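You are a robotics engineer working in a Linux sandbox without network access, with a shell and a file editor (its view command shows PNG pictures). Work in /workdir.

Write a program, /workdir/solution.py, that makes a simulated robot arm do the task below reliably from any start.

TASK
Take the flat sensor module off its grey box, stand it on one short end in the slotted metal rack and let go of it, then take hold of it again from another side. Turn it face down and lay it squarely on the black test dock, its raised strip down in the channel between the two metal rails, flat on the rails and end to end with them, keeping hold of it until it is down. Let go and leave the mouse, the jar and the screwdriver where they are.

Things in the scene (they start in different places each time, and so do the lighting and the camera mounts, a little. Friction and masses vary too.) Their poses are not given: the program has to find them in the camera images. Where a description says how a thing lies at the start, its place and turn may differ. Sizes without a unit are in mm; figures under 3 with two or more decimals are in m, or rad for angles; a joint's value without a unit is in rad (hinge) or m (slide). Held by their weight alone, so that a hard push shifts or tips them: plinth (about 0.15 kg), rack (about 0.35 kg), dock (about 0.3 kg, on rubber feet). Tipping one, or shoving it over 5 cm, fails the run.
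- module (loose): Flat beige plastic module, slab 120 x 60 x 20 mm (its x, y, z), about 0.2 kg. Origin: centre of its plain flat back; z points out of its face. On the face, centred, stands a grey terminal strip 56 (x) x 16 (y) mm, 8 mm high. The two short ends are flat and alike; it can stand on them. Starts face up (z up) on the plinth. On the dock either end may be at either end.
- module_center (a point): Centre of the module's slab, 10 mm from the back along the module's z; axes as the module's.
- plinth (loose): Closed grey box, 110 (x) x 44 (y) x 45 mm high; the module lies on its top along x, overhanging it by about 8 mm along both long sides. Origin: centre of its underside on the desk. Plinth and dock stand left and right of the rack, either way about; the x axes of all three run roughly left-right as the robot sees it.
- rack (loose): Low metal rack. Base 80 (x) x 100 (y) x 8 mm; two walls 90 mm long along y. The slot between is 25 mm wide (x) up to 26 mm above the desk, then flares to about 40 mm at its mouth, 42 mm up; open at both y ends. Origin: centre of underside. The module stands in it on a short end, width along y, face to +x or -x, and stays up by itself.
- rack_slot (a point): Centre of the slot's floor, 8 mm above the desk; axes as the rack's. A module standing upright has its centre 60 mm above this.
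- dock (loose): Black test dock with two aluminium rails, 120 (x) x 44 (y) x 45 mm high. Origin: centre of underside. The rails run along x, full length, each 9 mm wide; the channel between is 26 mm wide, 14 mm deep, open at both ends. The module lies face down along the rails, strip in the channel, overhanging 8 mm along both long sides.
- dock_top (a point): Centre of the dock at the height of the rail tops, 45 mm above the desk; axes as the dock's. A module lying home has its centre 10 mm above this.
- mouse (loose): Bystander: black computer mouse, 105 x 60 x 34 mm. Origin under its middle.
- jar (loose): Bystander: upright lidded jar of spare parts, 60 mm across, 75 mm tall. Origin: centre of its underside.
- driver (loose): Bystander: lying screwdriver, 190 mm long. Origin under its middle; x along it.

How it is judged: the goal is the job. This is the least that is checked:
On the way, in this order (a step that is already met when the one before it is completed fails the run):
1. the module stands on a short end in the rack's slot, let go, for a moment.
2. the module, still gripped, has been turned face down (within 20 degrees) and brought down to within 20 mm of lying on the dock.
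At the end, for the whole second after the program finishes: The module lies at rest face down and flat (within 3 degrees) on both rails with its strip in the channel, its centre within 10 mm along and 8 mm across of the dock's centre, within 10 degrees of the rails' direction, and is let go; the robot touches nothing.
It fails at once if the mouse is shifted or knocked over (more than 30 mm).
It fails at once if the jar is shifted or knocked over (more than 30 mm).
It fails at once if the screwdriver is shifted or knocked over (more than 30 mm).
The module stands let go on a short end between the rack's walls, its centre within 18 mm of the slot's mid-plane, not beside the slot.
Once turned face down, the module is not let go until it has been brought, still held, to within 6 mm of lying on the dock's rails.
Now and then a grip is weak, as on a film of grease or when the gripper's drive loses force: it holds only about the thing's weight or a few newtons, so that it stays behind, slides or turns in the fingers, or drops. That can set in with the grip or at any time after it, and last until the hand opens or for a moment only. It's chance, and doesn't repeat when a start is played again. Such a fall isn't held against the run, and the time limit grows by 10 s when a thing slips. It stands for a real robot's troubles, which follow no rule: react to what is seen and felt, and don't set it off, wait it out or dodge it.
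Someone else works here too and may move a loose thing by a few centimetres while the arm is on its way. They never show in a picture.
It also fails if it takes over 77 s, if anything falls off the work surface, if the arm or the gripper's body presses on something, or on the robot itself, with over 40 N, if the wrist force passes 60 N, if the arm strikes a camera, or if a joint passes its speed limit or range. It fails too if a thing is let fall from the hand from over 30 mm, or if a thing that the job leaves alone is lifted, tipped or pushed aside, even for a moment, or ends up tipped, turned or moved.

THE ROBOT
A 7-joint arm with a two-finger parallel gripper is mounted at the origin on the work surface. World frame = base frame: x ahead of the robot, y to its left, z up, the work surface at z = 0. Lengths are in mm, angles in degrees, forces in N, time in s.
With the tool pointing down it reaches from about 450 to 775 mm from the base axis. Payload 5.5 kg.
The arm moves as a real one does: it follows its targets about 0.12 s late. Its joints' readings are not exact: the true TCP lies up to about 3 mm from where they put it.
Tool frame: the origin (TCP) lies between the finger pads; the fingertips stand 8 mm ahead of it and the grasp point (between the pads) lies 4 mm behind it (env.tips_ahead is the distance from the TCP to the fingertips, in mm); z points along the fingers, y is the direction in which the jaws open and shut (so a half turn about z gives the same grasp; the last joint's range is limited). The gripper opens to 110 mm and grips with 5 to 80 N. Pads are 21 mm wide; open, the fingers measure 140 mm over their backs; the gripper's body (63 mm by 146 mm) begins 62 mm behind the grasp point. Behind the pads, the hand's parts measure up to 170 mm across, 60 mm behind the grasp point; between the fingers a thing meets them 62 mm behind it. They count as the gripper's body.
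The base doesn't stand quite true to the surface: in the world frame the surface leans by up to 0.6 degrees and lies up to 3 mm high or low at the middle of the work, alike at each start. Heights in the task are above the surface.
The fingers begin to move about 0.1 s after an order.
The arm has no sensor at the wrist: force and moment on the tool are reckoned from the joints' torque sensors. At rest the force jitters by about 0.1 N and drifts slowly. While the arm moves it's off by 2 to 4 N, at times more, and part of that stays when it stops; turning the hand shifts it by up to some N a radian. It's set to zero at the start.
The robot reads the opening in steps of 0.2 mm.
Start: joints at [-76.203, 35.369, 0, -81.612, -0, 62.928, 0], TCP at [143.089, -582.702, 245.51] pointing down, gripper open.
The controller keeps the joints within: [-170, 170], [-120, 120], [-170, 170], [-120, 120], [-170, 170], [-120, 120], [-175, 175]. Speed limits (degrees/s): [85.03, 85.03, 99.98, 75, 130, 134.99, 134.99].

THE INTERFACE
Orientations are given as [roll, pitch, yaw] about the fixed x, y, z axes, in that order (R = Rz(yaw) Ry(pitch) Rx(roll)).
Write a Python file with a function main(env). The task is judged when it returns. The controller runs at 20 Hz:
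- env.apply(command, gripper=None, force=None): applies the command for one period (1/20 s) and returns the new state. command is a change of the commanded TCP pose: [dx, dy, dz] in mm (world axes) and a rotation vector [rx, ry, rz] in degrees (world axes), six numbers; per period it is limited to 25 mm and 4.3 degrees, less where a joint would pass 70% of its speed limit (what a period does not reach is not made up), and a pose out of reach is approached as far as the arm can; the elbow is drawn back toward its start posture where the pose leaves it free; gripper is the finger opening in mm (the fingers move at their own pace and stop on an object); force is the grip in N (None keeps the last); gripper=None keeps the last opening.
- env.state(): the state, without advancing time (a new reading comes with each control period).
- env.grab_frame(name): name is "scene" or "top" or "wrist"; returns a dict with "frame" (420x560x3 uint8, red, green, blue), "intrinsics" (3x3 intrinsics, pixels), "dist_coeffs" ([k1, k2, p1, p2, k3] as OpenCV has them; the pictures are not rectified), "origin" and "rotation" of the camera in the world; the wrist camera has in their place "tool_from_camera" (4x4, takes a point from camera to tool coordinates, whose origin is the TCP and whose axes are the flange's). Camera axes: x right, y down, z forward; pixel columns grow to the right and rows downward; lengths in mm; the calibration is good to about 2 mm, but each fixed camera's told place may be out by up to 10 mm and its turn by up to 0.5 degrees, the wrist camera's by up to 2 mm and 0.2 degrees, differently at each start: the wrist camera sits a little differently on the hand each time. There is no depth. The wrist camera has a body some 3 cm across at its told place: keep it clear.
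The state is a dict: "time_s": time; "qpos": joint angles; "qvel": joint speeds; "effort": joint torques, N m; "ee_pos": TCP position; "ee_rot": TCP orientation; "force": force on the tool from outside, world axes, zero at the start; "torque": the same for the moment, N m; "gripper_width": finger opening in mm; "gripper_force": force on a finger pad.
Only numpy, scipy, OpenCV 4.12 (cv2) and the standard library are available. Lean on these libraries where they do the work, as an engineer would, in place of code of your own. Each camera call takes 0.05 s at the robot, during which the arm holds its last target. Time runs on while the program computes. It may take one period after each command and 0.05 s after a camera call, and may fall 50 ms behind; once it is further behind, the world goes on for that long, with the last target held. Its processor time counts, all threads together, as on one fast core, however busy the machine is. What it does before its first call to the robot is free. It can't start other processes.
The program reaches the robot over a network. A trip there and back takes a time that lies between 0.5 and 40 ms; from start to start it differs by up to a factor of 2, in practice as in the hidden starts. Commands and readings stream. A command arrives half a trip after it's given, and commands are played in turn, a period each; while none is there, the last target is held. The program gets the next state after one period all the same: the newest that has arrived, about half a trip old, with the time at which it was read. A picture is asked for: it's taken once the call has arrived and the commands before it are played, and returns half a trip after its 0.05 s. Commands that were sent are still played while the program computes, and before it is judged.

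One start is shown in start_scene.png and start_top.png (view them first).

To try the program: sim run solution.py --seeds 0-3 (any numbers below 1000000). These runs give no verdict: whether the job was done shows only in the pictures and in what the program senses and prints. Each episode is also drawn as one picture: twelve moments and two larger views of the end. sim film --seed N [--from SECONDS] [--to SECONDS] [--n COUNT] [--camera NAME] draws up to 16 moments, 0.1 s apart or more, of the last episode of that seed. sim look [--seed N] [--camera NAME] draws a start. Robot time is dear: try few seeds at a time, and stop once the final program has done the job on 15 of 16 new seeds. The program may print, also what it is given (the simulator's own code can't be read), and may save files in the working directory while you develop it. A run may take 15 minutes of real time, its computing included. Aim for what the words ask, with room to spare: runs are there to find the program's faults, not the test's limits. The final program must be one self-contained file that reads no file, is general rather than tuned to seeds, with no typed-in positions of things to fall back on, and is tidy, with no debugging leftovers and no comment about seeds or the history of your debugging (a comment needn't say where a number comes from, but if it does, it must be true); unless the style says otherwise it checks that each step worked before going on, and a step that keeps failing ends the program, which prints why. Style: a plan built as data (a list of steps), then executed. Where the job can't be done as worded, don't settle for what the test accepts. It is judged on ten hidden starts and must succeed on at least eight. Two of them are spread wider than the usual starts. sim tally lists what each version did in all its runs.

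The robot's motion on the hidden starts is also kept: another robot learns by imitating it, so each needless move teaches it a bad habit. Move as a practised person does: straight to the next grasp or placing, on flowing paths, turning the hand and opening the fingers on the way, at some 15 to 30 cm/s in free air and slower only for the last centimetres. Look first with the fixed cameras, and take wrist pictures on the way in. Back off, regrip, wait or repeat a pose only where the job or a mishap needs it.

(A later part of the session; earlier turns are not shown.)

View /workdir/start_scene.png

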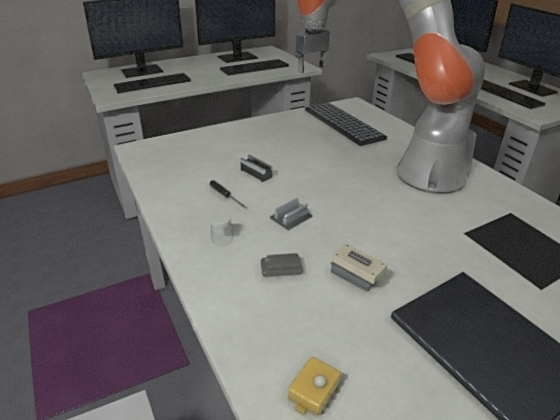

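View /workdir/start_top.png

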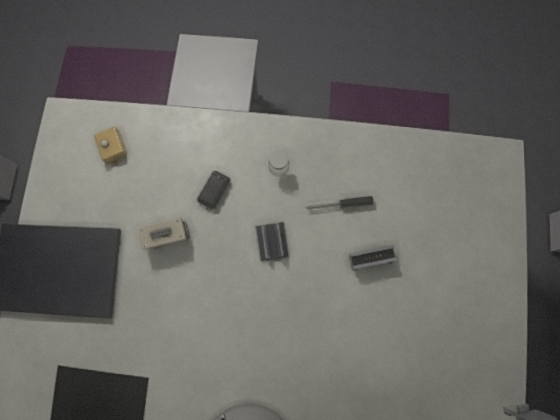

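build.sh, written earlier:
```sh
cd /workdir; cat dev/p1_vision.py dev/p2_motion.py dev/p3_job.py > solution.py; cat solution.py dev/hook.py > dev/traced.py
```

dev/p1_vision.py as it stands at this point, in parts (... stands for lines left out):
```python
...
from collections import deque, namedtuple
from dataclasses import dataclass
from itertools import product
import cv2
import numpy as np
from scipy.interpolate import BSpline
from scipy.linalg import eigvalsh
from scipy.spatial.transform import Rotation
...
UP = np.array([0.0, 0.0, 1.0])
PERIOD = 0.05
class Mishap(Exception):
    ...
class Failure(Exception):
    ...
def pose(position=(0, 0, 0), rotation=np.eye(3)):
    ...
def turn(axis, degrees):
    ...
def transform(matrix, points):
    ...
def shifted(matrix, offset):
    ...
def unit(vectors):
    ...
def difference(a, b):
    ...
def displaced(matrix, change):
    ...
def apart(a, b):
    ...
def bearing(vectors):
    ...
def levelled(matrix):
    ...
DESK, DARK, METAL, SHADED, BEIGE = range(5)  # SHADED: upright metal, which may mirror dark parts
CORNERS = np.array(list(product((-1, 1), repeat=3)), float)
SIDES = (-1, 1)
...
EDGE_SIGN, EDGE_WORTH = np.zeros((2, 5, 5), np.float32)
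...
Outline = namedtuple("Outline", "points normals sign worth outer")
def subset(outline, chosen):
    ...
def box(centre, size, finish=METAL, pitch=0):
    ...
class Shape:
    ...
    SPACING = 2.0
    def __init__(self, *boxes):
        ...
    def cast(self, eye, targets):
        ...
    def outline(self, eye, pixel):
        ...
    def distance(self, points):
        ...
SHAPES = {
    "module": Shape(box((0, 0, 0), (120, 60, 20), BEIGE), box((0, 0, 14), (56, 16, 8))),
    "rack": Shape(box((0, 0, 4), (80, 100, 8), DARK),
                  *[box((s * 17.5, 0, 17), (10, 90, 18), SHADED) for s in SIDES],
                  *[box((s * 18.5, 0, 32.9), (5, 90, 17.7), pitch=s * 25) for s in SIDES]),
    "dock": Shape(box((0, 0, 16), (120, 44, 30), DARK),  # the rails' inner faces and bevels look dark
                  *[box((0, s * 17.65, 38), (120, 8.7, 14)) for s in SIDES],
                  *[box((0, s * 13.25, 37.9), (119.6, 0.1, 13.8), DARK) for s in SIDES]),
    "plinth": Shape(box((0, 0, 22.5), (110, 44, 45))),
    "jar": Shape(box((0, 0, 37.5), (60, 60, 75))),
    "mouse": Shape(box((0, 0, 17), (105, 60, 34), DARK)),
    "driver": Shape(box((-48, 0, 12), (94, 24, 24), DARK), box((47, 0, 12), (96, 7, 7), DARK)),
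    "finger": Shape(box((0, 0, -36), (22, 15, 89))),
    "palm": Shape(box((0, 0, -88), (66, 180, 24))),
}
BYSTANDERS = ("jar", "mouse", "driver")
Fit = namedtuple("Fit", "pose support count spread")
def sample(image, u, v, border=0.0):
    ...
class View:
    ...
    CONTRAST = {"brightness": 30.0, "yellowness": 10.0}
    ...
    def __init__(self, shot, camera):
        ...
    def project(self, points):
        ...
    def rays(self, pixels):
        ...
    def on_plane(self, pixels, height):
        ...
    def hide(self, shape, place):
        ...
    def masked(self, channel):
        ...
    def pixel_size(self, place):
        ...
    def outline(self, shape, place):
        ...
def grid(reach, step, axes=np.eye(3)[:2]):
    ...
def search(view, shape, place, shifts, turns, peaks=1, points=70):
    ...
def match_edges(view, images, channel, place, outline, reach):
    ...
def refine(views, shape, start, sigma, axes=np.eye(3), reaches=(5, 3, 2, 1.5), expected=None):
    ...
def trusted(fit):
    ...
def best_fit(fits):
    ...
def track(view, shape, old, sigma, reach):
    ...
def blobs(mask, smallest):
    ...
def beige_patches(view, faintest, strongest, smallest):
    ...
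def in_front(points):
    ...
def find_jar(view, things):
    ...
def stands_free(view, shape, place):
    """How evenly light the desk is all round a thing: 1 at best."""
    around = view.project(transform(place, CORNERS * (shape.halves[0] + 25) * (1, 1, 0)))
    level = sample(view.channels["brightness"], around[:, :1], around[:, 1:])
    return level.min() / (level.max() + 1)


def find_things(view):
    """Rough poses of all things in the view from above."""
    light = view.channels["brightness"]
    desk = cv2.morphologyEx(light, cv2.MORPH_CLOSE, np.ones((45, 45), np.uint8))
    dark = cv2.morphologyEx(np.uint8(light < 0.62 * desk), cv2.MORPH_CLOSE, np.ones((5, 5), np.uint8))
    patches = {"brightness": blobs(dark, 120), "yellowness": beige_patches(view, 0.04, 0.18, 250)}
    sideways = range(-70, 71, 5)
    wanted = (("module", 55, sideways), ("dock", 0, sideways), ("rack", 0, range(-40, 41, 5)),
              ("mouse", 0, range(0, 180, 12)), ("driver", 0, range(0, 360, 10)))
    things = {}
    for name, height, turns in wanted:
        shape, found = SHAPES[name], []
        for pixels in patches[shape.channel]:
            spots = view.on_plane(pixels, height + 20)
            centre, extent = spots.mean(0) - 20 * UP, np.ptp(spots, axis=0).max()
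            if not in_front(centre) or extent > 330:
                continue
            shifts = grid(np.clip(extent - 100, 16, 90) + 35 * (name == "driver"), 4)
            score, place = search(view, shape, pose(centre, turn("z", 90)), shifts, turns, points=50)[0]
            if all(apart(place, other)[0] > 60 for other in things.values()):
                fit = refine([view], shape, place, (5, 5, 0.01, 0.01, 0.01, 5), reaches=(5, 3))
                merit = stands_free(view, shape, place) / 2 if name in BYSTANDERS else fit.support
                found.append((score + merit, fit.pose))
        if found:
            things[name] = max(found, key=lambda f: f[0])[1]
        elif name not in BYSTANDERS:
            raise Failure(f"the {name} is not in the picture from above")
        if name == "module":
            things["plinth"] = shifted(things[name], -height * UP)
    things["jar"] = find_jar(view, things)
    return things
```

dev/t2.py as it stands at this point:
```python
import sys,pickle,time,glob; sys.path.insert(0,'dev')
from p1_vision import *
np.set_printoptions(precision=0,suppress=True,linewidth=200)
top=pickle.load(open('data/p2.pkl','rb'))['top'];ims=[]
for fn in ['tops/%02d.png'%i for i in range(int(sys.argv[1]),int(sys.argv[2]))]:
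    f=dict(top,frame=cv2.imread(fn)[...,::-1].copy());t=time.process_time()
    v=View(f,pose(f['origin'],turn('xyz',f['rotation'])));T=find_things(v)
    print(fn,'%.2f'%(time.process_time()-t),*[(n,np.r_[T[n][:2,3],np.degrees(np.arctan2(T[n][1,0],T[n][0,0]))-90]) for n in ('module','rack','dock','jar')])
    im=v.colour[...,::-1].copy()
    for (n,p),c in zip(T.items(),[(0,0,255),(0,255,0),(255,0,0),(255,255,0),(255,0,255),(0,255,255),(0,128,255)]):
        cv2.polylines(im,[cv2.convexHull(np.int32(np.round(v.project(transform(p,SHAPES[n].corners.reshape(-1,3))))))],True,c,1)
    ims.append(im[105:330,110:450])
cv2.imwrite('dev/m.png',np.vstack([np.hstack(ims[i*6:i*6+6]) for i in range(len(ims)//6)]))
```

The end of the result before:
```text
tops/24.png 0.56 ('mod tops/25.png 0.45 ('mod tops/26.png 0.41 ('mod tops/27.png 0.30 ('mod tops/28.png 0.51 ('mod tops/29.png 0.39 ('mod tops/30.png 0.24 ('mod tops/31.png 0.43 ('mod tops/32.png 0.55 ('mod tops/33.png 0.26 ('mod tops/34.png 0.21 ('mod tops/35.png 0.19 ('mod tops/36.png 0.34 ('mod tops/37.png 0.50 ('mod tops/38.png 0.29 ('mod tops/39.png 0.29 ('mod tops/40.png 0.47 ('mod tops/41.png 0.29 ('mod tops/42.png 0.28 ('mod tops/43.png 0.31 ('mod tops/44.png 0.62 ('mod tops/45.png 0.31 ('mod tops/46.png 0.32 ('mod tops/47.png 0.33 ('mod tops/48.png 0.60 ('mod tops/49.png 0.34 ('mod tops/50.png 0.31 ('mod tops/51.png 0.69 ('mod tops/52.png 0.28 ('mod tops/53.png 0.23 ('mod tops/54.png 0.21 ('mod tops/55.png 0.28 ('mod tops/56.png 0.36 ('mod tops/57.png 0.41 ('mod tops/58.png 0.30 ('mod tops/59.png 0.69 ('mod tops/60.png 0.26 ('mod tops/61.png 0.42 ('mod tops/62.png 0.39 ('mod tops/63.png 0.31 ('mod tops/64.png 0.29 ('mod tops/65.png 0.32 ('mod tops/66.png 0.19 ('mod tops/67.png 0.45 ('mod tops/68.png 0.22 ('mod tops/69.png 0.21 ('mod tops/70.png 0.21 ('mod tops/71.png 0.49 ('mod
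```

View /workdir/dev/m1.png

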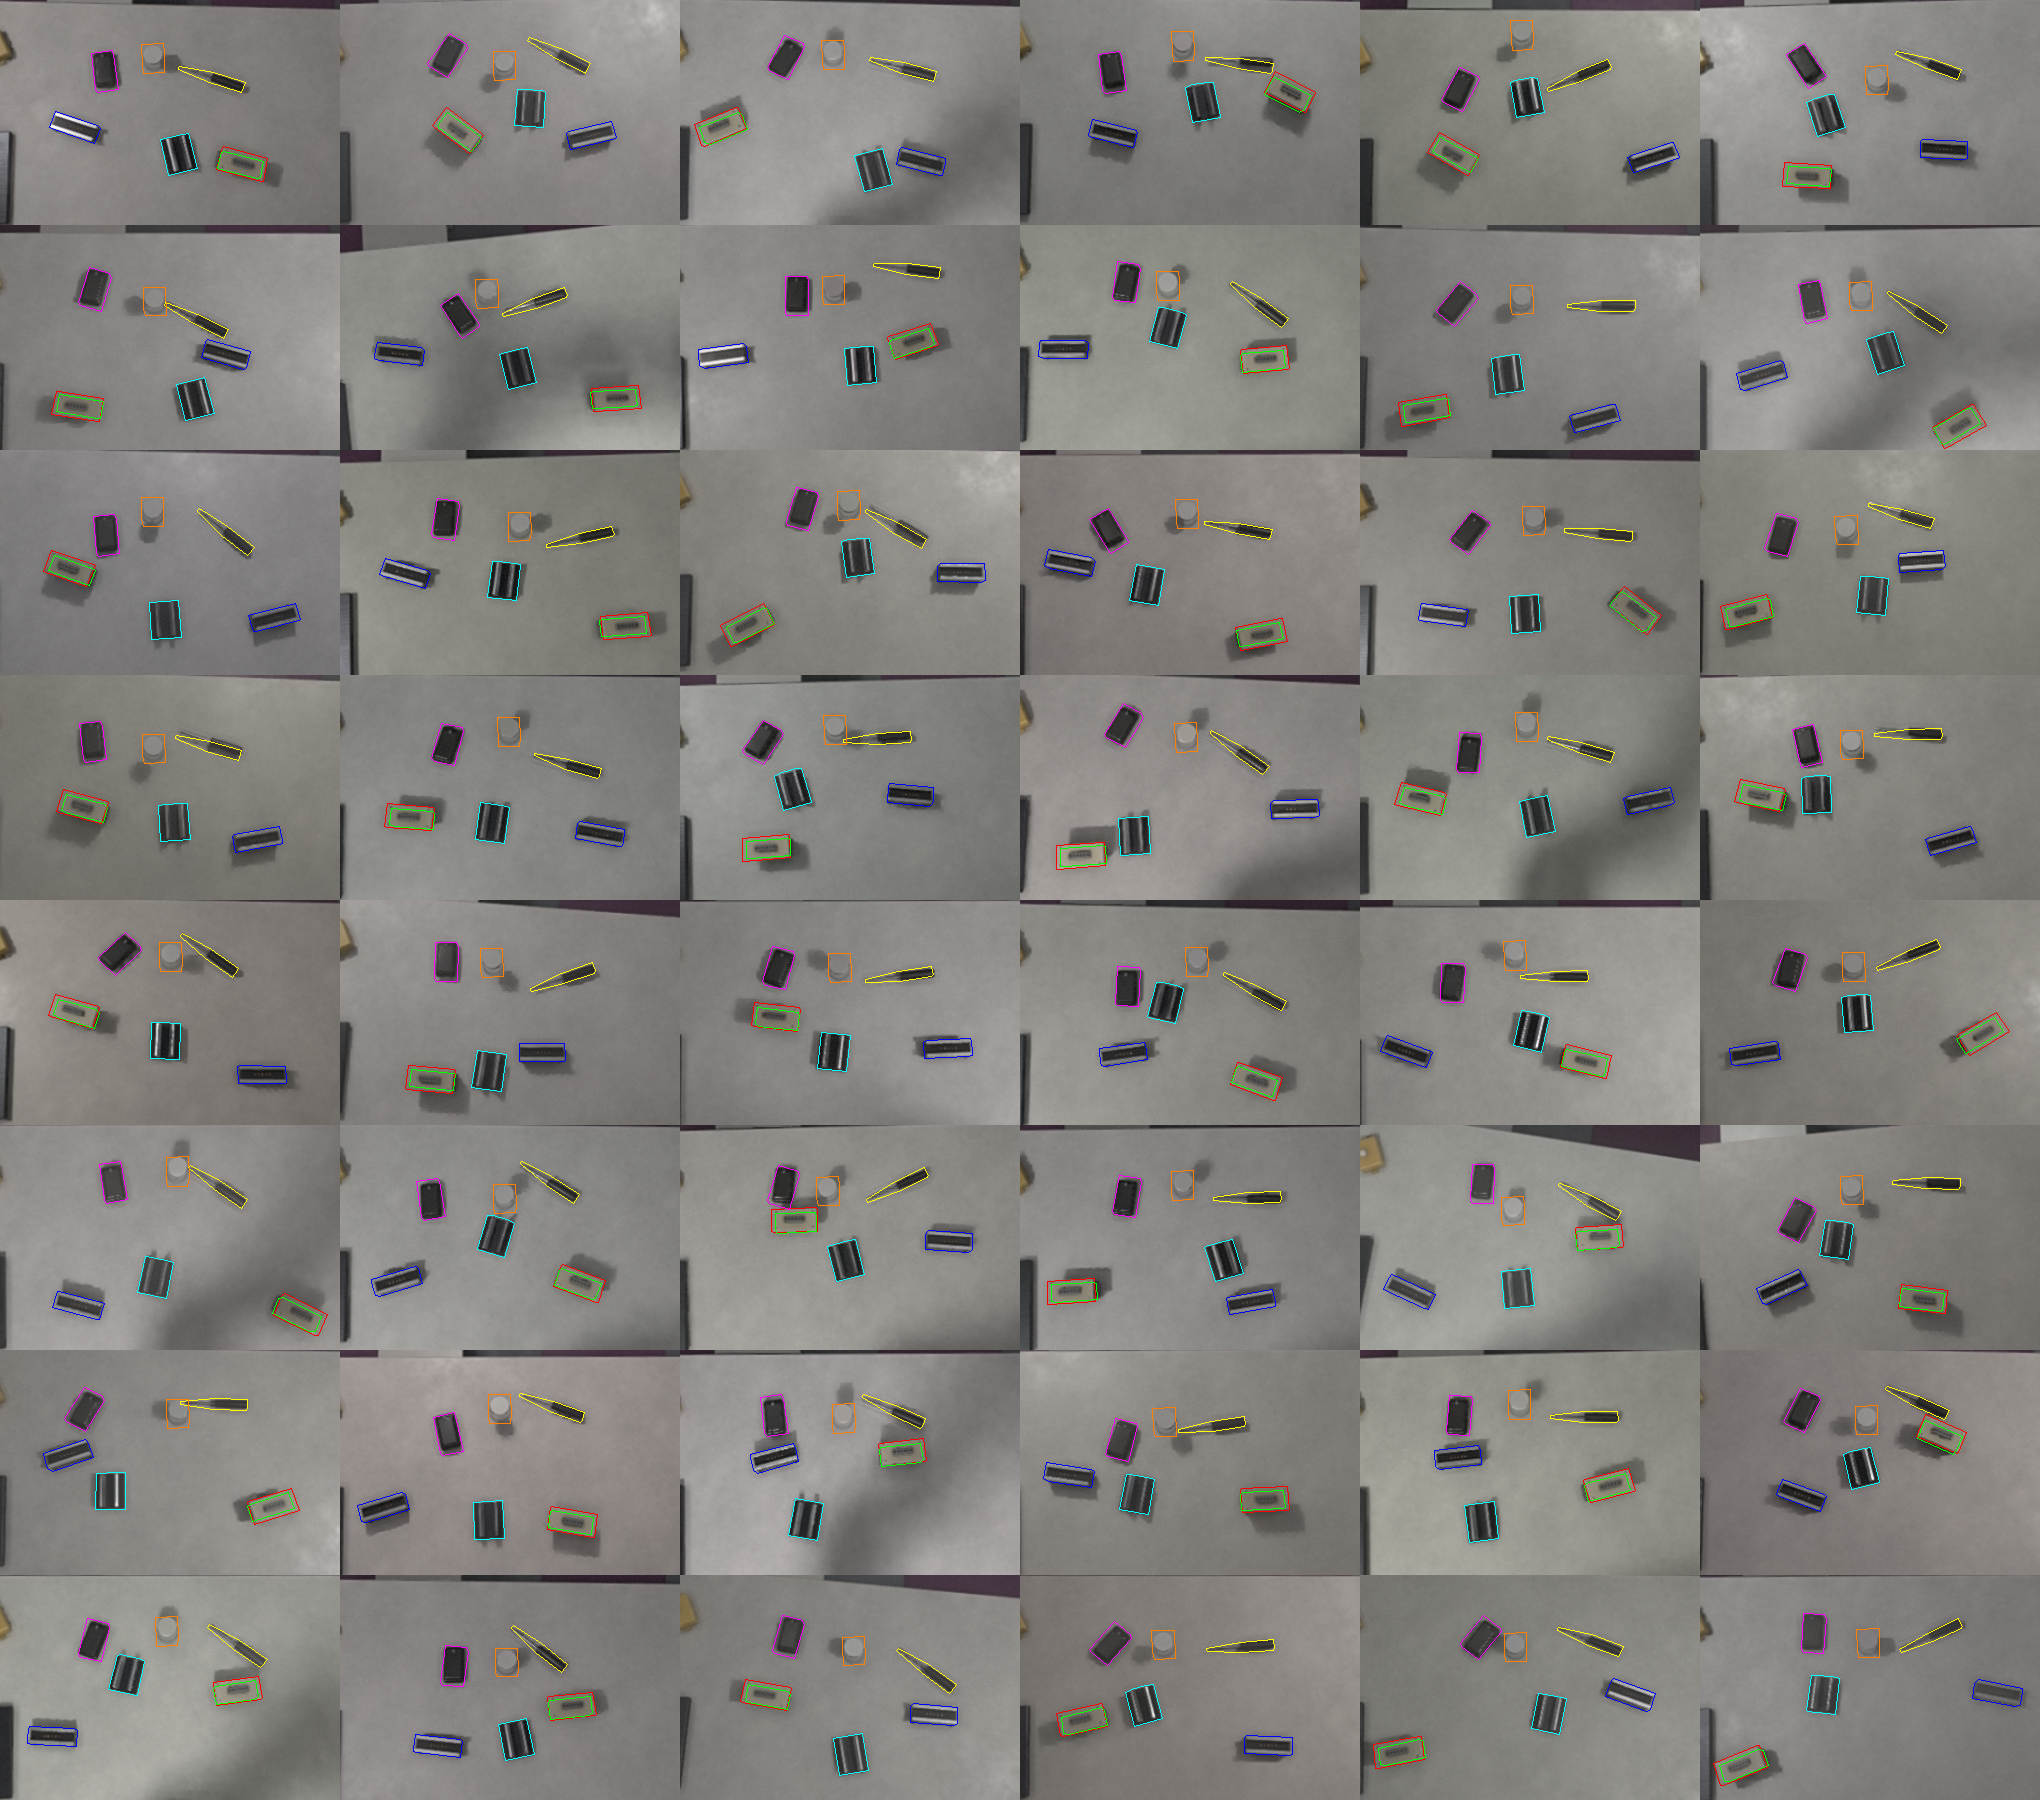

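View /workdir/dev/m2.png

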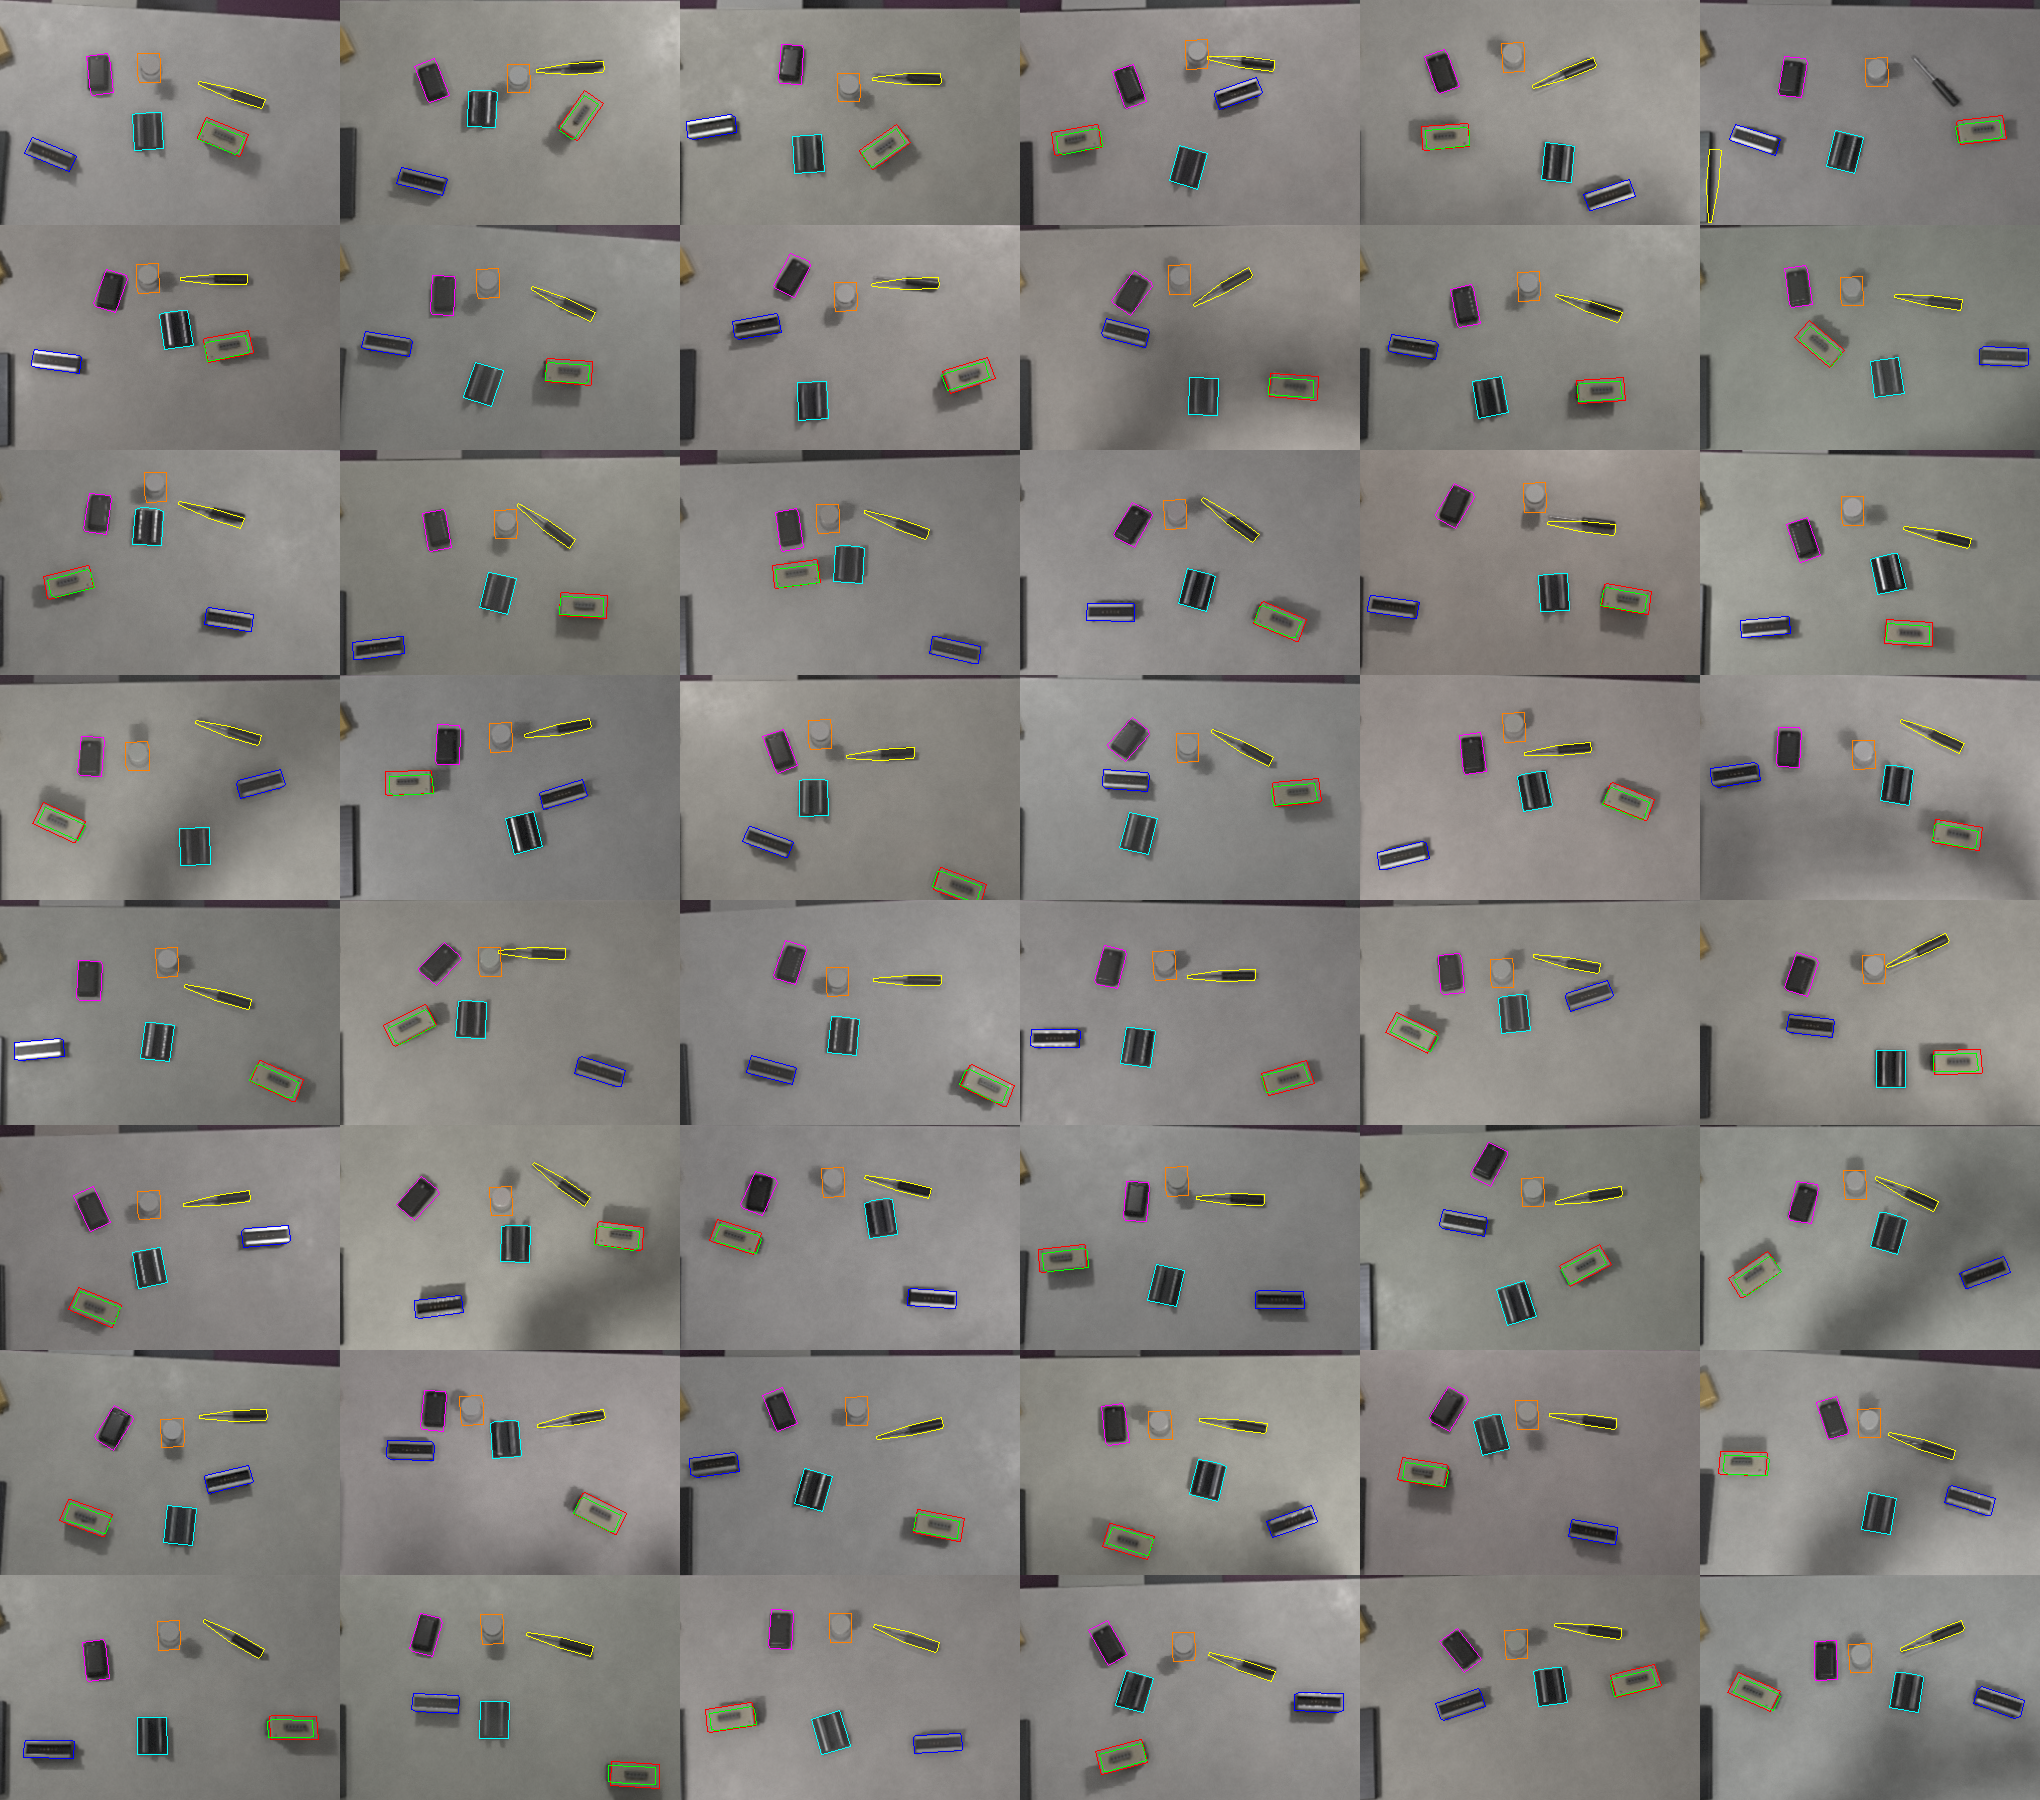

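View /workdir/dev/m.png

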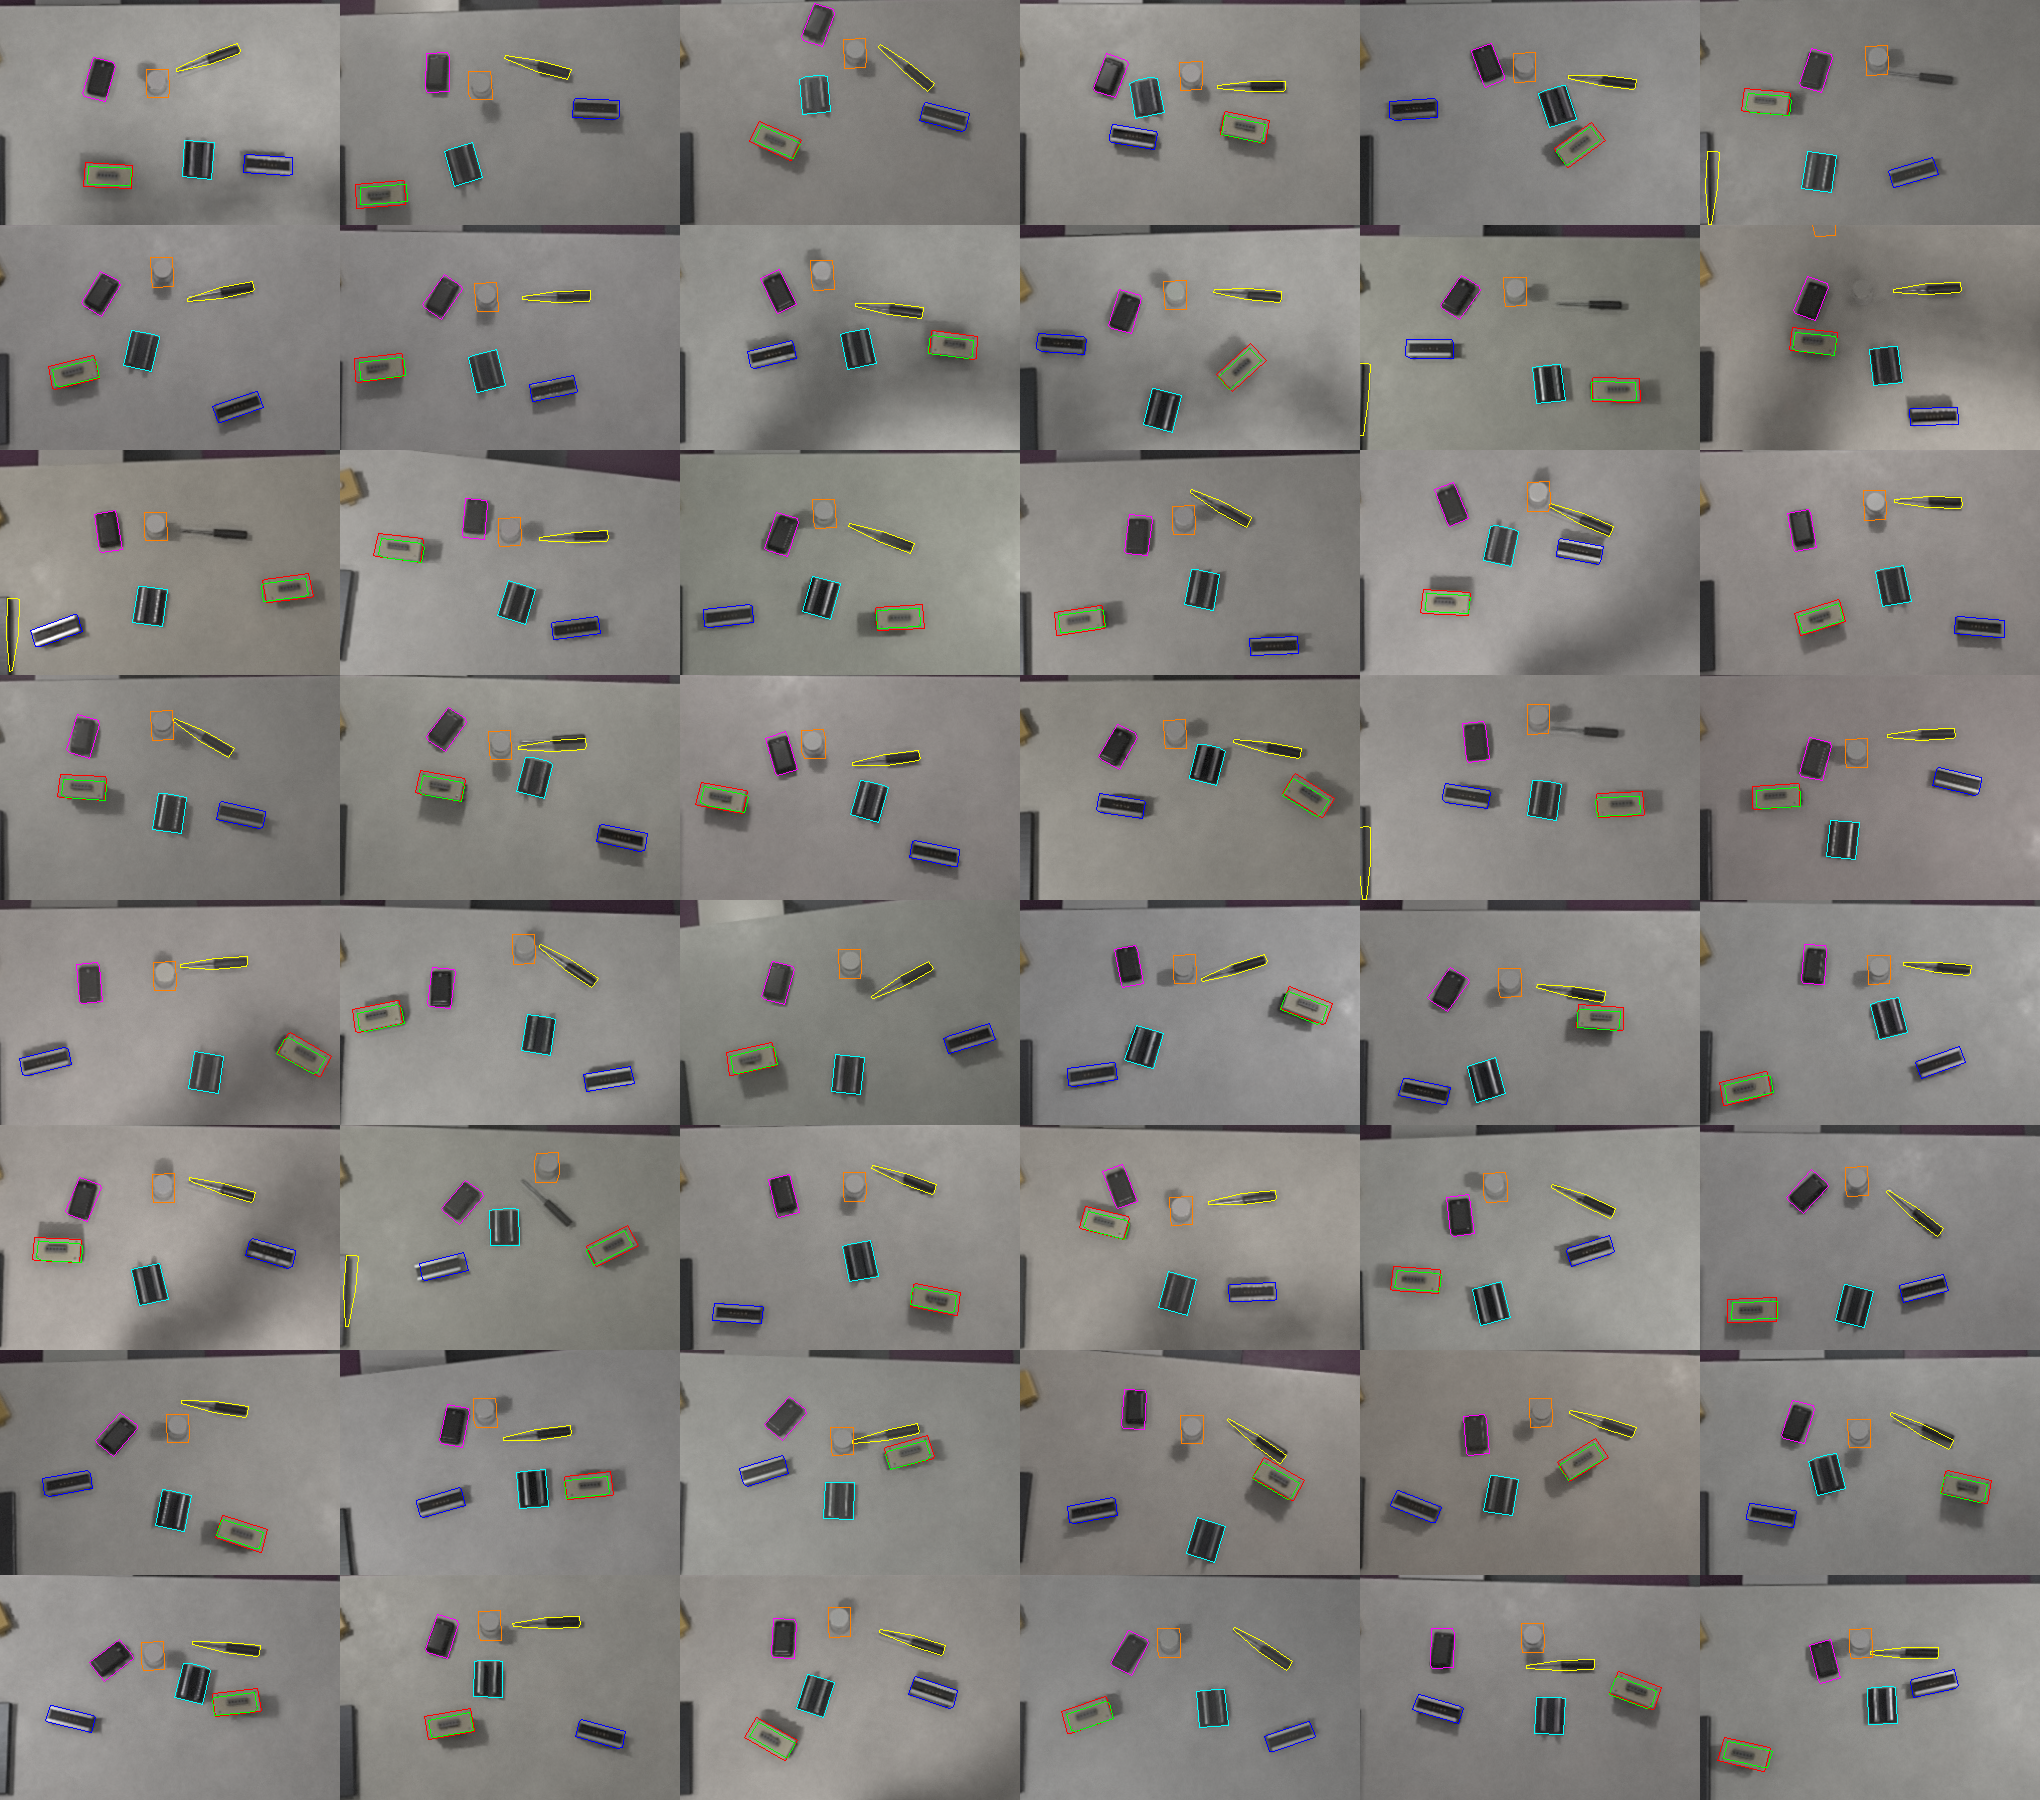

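```bash
cd /workdir && python3 - <<'E'
p='dev/p1_vision.py';s=open(p).read()
s=s.replace("merit = stands_free(view, shape, place) / 2 if name","merit = stands_free(view, shape, place) if name")
s=s.replace('''    around = view.project(transform(place, CORNERS * (shape.halves[0] + 25) * (1, 1, 0)))
''','''    around = view.project(transform(place @ shape.frames[0], CORNERS * (shape.halves[0] + (12, 20, 0))))
''').replace("return level.min() / (level.max() + 1)","return np.percentile(level, 25) / (level.max() + 1)")
open(p,'w').write(s)
p='dev/t2.py';s=open(p).read()
s=s.replace("('module','rack','dock','jar')","('mouse','driver','jar')")
open(p,'w').write(s)
E
cat > dev/t4.py <<'E'
import sys,pickle; sys.path.insert(0,'dev')
from p1_vision import *
top=pickle.load(open('data/p2.pkl','rb'))['top'];R=[]
for s in range(168):
    f=dict(top,frame=cv2.imread('tops/%02d.png'%s)[...,::-1].copy())
    T=find_things(View(f,pose(f['origin'],turn('xyz',f['rotation']))))
    R.append([np.r_[T[n][:2,3],bearing(T[n][:3,0])] if n in T else [0,0,0] for n in('mouse','driver','jar','module','rack','dock')])
R=np.array(R);np.save('data/R.npy',R)
for s in range(168):
    for k,n in enumerate(('mouse','driver','jar')):
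        if np.linalg.norm(R[s,k,:2]-np.median(R[:,k,:2],0))>130: print(s,n,R[s,k].round())
print(R.min(0).round(),R.max(0).round())
E
OMP_NUM_THREADS=1 python3 dev/t4.py
```

```text
122 mouse [882.  45. 160.]
130 driver [ 466.  417. -180.]
131 jar [965.  82.   0.]
132 driver [ 438.  390. -180.]
151 driver [488. 399. 178.]
151 jar [ 815. -148.    0.]
[[ 670.   45. -175.]
 [ 438. -260. -180.]
 [ 678. -148.    0.]
 [ 347. -389.   48.]
 [ 411. -142.   70.]
 [ 377. -403.   64.]] [[882. 217. 180.]
 [820. 417. 178.]
 [965.  82.   0.]
 [697. 315. 142.]
 [728. 127. 107.]
 [671. 340. 113.]]
```

```bash
cd /workdir && cat > dev/t5.py <<'E'
import sys,pickle; sys.path.insert(0,'dev')
import p1_vision as V
from p1_vision import *
top=pickle.load(open('data/p2.pkl','rb'))['top'];R=[]
sf,se=V.stands_free,V.search
def a(view,shape,*x,**k):
    r=se(view,shape,*x,**k)
    if shape is SHAPES['driver']: print('  score %.2f'%r[0][0],r[0][1][:2,3].round(),'free %.2f'%sf(view,shape,r[0][1]))
    return r
V.search=a
for s in (130,132,151):
    print(s)
    f=dict(top,frame=cv2.imread('tops/%02d.png'%s)[...,::-1].copy())
    T=find_things(View(f,pose(f['origin'],turn('xyz',f['rotation']))))
E
OMP_NUM_THREADS=1 python3 dev/t5.py
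```

```text
130
  score 0.41 [775. 416.] free 0.91
  score 0.31 [699. 166.] free 0.87
  score 0.65 [ 712. -208.] free 0.93
  score -0.08 [ 591. -726.] free 0.34
  score 0.53 [604. 202.] free 0.86
  score 0.77 [468. 414.] free 0.92
  score 0.51 [538. -86.] free 0.96
132
  score 0.15 [938.  17.] free 0.44
  score 0.37 [806. 447.] free 0.84
  score 0.32 [763. 161.] free 0.87
  score 0.56 [ 702. -160.] free 0.95
  score 0.55 [549.  13.] free 0.97
  score 0.76 [441. 394.] free 0.83
  score 0.65 [461. 241.] free 0.79
151
  score 0.33 [863. 443.] free 0.82
  score 0.37 [681. 105.] free 0.90
  score 0.52 [ 723. -141.] free 0.97
  score 0.10 [ 750. -755.] free 0.40
  score 0.45 [609.  11.] free 0.82
  score 0.65 [490. 404.] free 0.88
  score 0.54 [512. 165.] free 0.84
```

```bash
cd /workdir && sed -i 's/if not in_front(centre) or extent > 330:/if not in_front(centre) or extent > (215 if name in BYSTANDERS else 330):/' dev/p1_vision.py && OMP_NUM_THREADS=1 python3 dev/t4.py; cat dev/kin.py; cat dev/build.sh dev/hook.py
```

```text
122 mouse [882.  45. 160.]
131 jar [965.  82.   0.]
151 jar [ 815. -148.    0.]
[[ 670.   45. -175.]
 [ 669. -260.   37.]
 [ 678. -148.    0.]
 [ 347. -389.   48.]
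 [ 411. -142.   70.]
 [ 377. -403.   64.]] [[ 882.  217.  180.]
 [ 820. -103.  120.]
 [ 965.   82.    0.]
 [ 697.  315.  142.]
 [ 728.  127.  107.]
 [ 671.  340.  113.]]
# kinematics-only stand-in for the robot (my own model), to exercise planner and follower
import sys,pickle,time,glob; sys.path.insert(0,'/workdir')
import solution as S
from solution import *
from multiprocessing import Pool
np.set_printoptions(precision=0,suppress=True,linewidth=220)
d=pickle.load(open('/workdir/data/p2.pkl','rb'));top=d['top'];tc=d['fr'][0][1]['tool_from_camera']
Q0=np.array([-76.203,35.369,0,-81.612,0,62.928,0]);LIM=np.array([170,120,170,120,170,120,175])-.1
def fk(q):
    R=np.eye(3);p=np.zeros(3)
    for a,s,l,qi in zip((2,1,2,1,2,1,2),[1,1,1,-1,1,1,1],[360,0,420,0,400,0,275.5],np.radians(q)):
        R=R@cv2.Rodrigues(np.eye(3)[a]*s*qi)[0];p=p+R[:,2]*l
    return pose(p,R)
class Env:
    def __init__(s): s.q=Q0.copy();s.h=[s.q]*3;s.t=0;s.w=110;s.Q=[];s.clip=0;s.P=[]
    def state(s):
        q=(s.h[-2]+s.h[-3])/2;T=fk(q)
        return dict(time_s=s.t,qpos=q,ee_pos=T[:3,3],ee_rot=Rotation.from_matrix(T[:3,:3]).as_euler('xyz',True),force=np.zeros(3),gripper_width=s.w,gripper_force=45)
    def apply(s,c,gripper=None,force=None):
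        G=displaced(fk(s.q),c);q=s.q.copy();J=jacobian(q);n=np.linalg.svd(J)[2][-1]
        q+=n*(n@((Q0-q)*[0,1,1,0,1,1,0]))*.4*.05
        for _ in range(3):
            e=difference(G,fk(q));q+=np.degrees(np.linalg.pinv(jacobian(q))@np.r_[e[:3]/1000,np.radians(e[3:])])
        k=max(1,np.abs((q-s.q)/.05/JOINT_SPEEDS).max()/.7);q=s.q+(q-s.q)/k
        s.clip+=k>1 or (np.abs(q)>LIM).any();s.q=np.clip(q,-LIM,LIM);s.h.append(s.q);s.t+=.05;s.w=max(gripper,60);s.Q.append(s.q);return s.state()
    def grab_frame(s,n): return dict(tool_from_camera=tc)
def layout(k):
    r=np.random.default_rng(k)
    while True:
        sd=r.choice([-1,1]);P=lambda x,y,z,a:pose((r.uniform(*x),r.uniform(*y),z),turn('z',90+r.uniform(-a,a)))
        T=dict(rack=P((440,690),(-130,130),0,22),module=P((370,710),sorted((sd*110,sd*400)),55,45),dock=P((390,680),sorted((-sd*110,-sd*380)),0,25),jar=P((680,820),(-70,70),0,0),mouse=P((680,820),(100,200),0,180),driver=P((700,830),(-250,-130),0,40))
        v=list(T.values())
        if min(np.linalg.norm(a[:2,3]-b[:2,3]) for i,a in enumerate(v) for b in v[:i])>135 and all(450<np.hypot(*T[n][:2,3])<775 for n in ('rack','module','dock')): break
    T['plinth']=shifted(T['module'],-55*UP);return T
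def run(k):
    T=layout(k);T0=dict(T);S.find_things=lambda v:T;Arm.fixed_view=lambda s,n:None
    Job.see_module=lambda s:True;Job.see_in_hand=lambda s,*a:None;Job.locate=lambda s,v,n,*a:s.sighted.add(n);Job.is_seated=lambda s,f:True;Job.inspect=lambda s,t:None
    e=Env();j=Job(e);gap=[];msg='';desc=[]
    snd=Arm.send
    def send(t):
        snd(j.arm,t);tl=tool_poses(t)
        gap.append((j.planner.clearance(tl,j.planner.body)[0],j.planner.clearance(tl,finger_points(e.w))[0],j.planner.clearance(tl,j.planner.body,['module'])[0] if j.held is None else 99,j.planner.clearance(tl,finger_points(92),['module'])[0] if j.held is None else 99))
    j.arm.send=send
    try:
        for st in j.plan():
            getattr(j,st.action)(st)
            if st.action in('reach','carry'): R=j.arm.tool;desc.append('%d/%d%s'%(np.degrees(np.arccos(-R[2,2]))+.5,j.arm.target[5],'^' if st.action=='carry' and R[2,0]<0.3 else ''))
    except (Mishap,Failure) as m: msg=str(m)
    Q=np.array(e.Q or [Q0]);g=np.min(gap or [[0]*4],0)
    bad=msg or e.clip or '^' in ''.join(desc) or g.min()<5 or e.t>21 or np.abs(Q[:,6]).max()>165
    return bad,e.t,' '.join(map(str,[k,'%.1fs'%e.t,e.clip,'q4 %d q6 %d..%d q7 %d q3 %d'%(Q[:,3].min(),Q[:,5].min(),Q[:,5].max(),np.abs(Q[:,6]).max(),np.abs(Q[:,2]).max()),g,*desc,*[np.r_[T0[n][:2,3],bearing(T0[n][:3,0])-90] for n in('module','rack','dock')],msg]))
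if __name__=='__main__':
    R=Pool(4).map(run,range(int(sys.argv[1])))
    for b,t,l in R:
        if b: print(l)
    print(np.percentile([r[1] for r in R],[0,50,100]))
cd /workdir; cat dev/p1_vision.py dev/p2_motion.py dev/p3_job.py > solution.py; cat solution.py dev/hook.py > dev/traced.py

# ---- development tracing
import pickle as _pk, time as _tm, os as _os
np.set_printoptions(precision=1,suppress=True,linewidth=200)
_main=main; _refine=refine
_L=dict(states=[],shots=[],fits=[],steps=[])
class _Env:
    def __init__(s,e): s.e=e; s.tips_ahead=e.tips_ahead; s.hook=None
    def state(s): return s.e.state()
    def apply(s,c,gripper=None,force=None):
        if s.hook: gripper,force=s.hook(gripper,force)
        st=s.e.apply(c,gripper=gripper,force=force); _L['states'].append(dict(st,cmd=np.array(c),g=gripper)); return st
    def grab_frame(s,n):
        st=s.e.state(); f=s.e.grab_frame(n); _L['shots'].append((n,f,st)); return f
def refine(views,shape,start,sigma,*a,**k):
    f=_refine(views,shape,start,sigma,*a,**k)
    _L['fits'].append((len(_L['shots'])-1,[n for n in SHAPES if SHAPES[n] is shape][0],start,tuple(f),views[0].camera,tuple(sigma)))
    return f
def _wrap(n):
    f=getattr(Job,n)
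    def g(self,*a):
        _L['steps'].append((n,self.arm.state['time_s'],len(_L['states']),len(_L['shots']),{k:v.copy() for k,v in self.things.items()},self.held))
        _L['job']=self
        return f(self,*a)
    setattr(Job,n,g)
for _n in 'reach grip carry release withdraw inspect recover plan'.split(): _wrap(_n)
INJECT=None
def main(env):
    e=_Env(env)
    if INJECT: e.hook=INJECT(e)
    try: _main(e)
    finally:
        _L.pop('job',None)
        k=max([int(f[4:-4]) for f in _os.listdir('/workdir/data') if f.startswith('run_')]+[0])+1
        while True:
            try: fh=open('/workdir/data/run_%d.pkl'%k,'xb'); break
            except FileExistsError: k+=1
        _pk.dump(_L,fh); fh.close()
        print('log',k,' '.join('%s@%.1f'%(s[0],s[1]) for s in _L['steps']))
```

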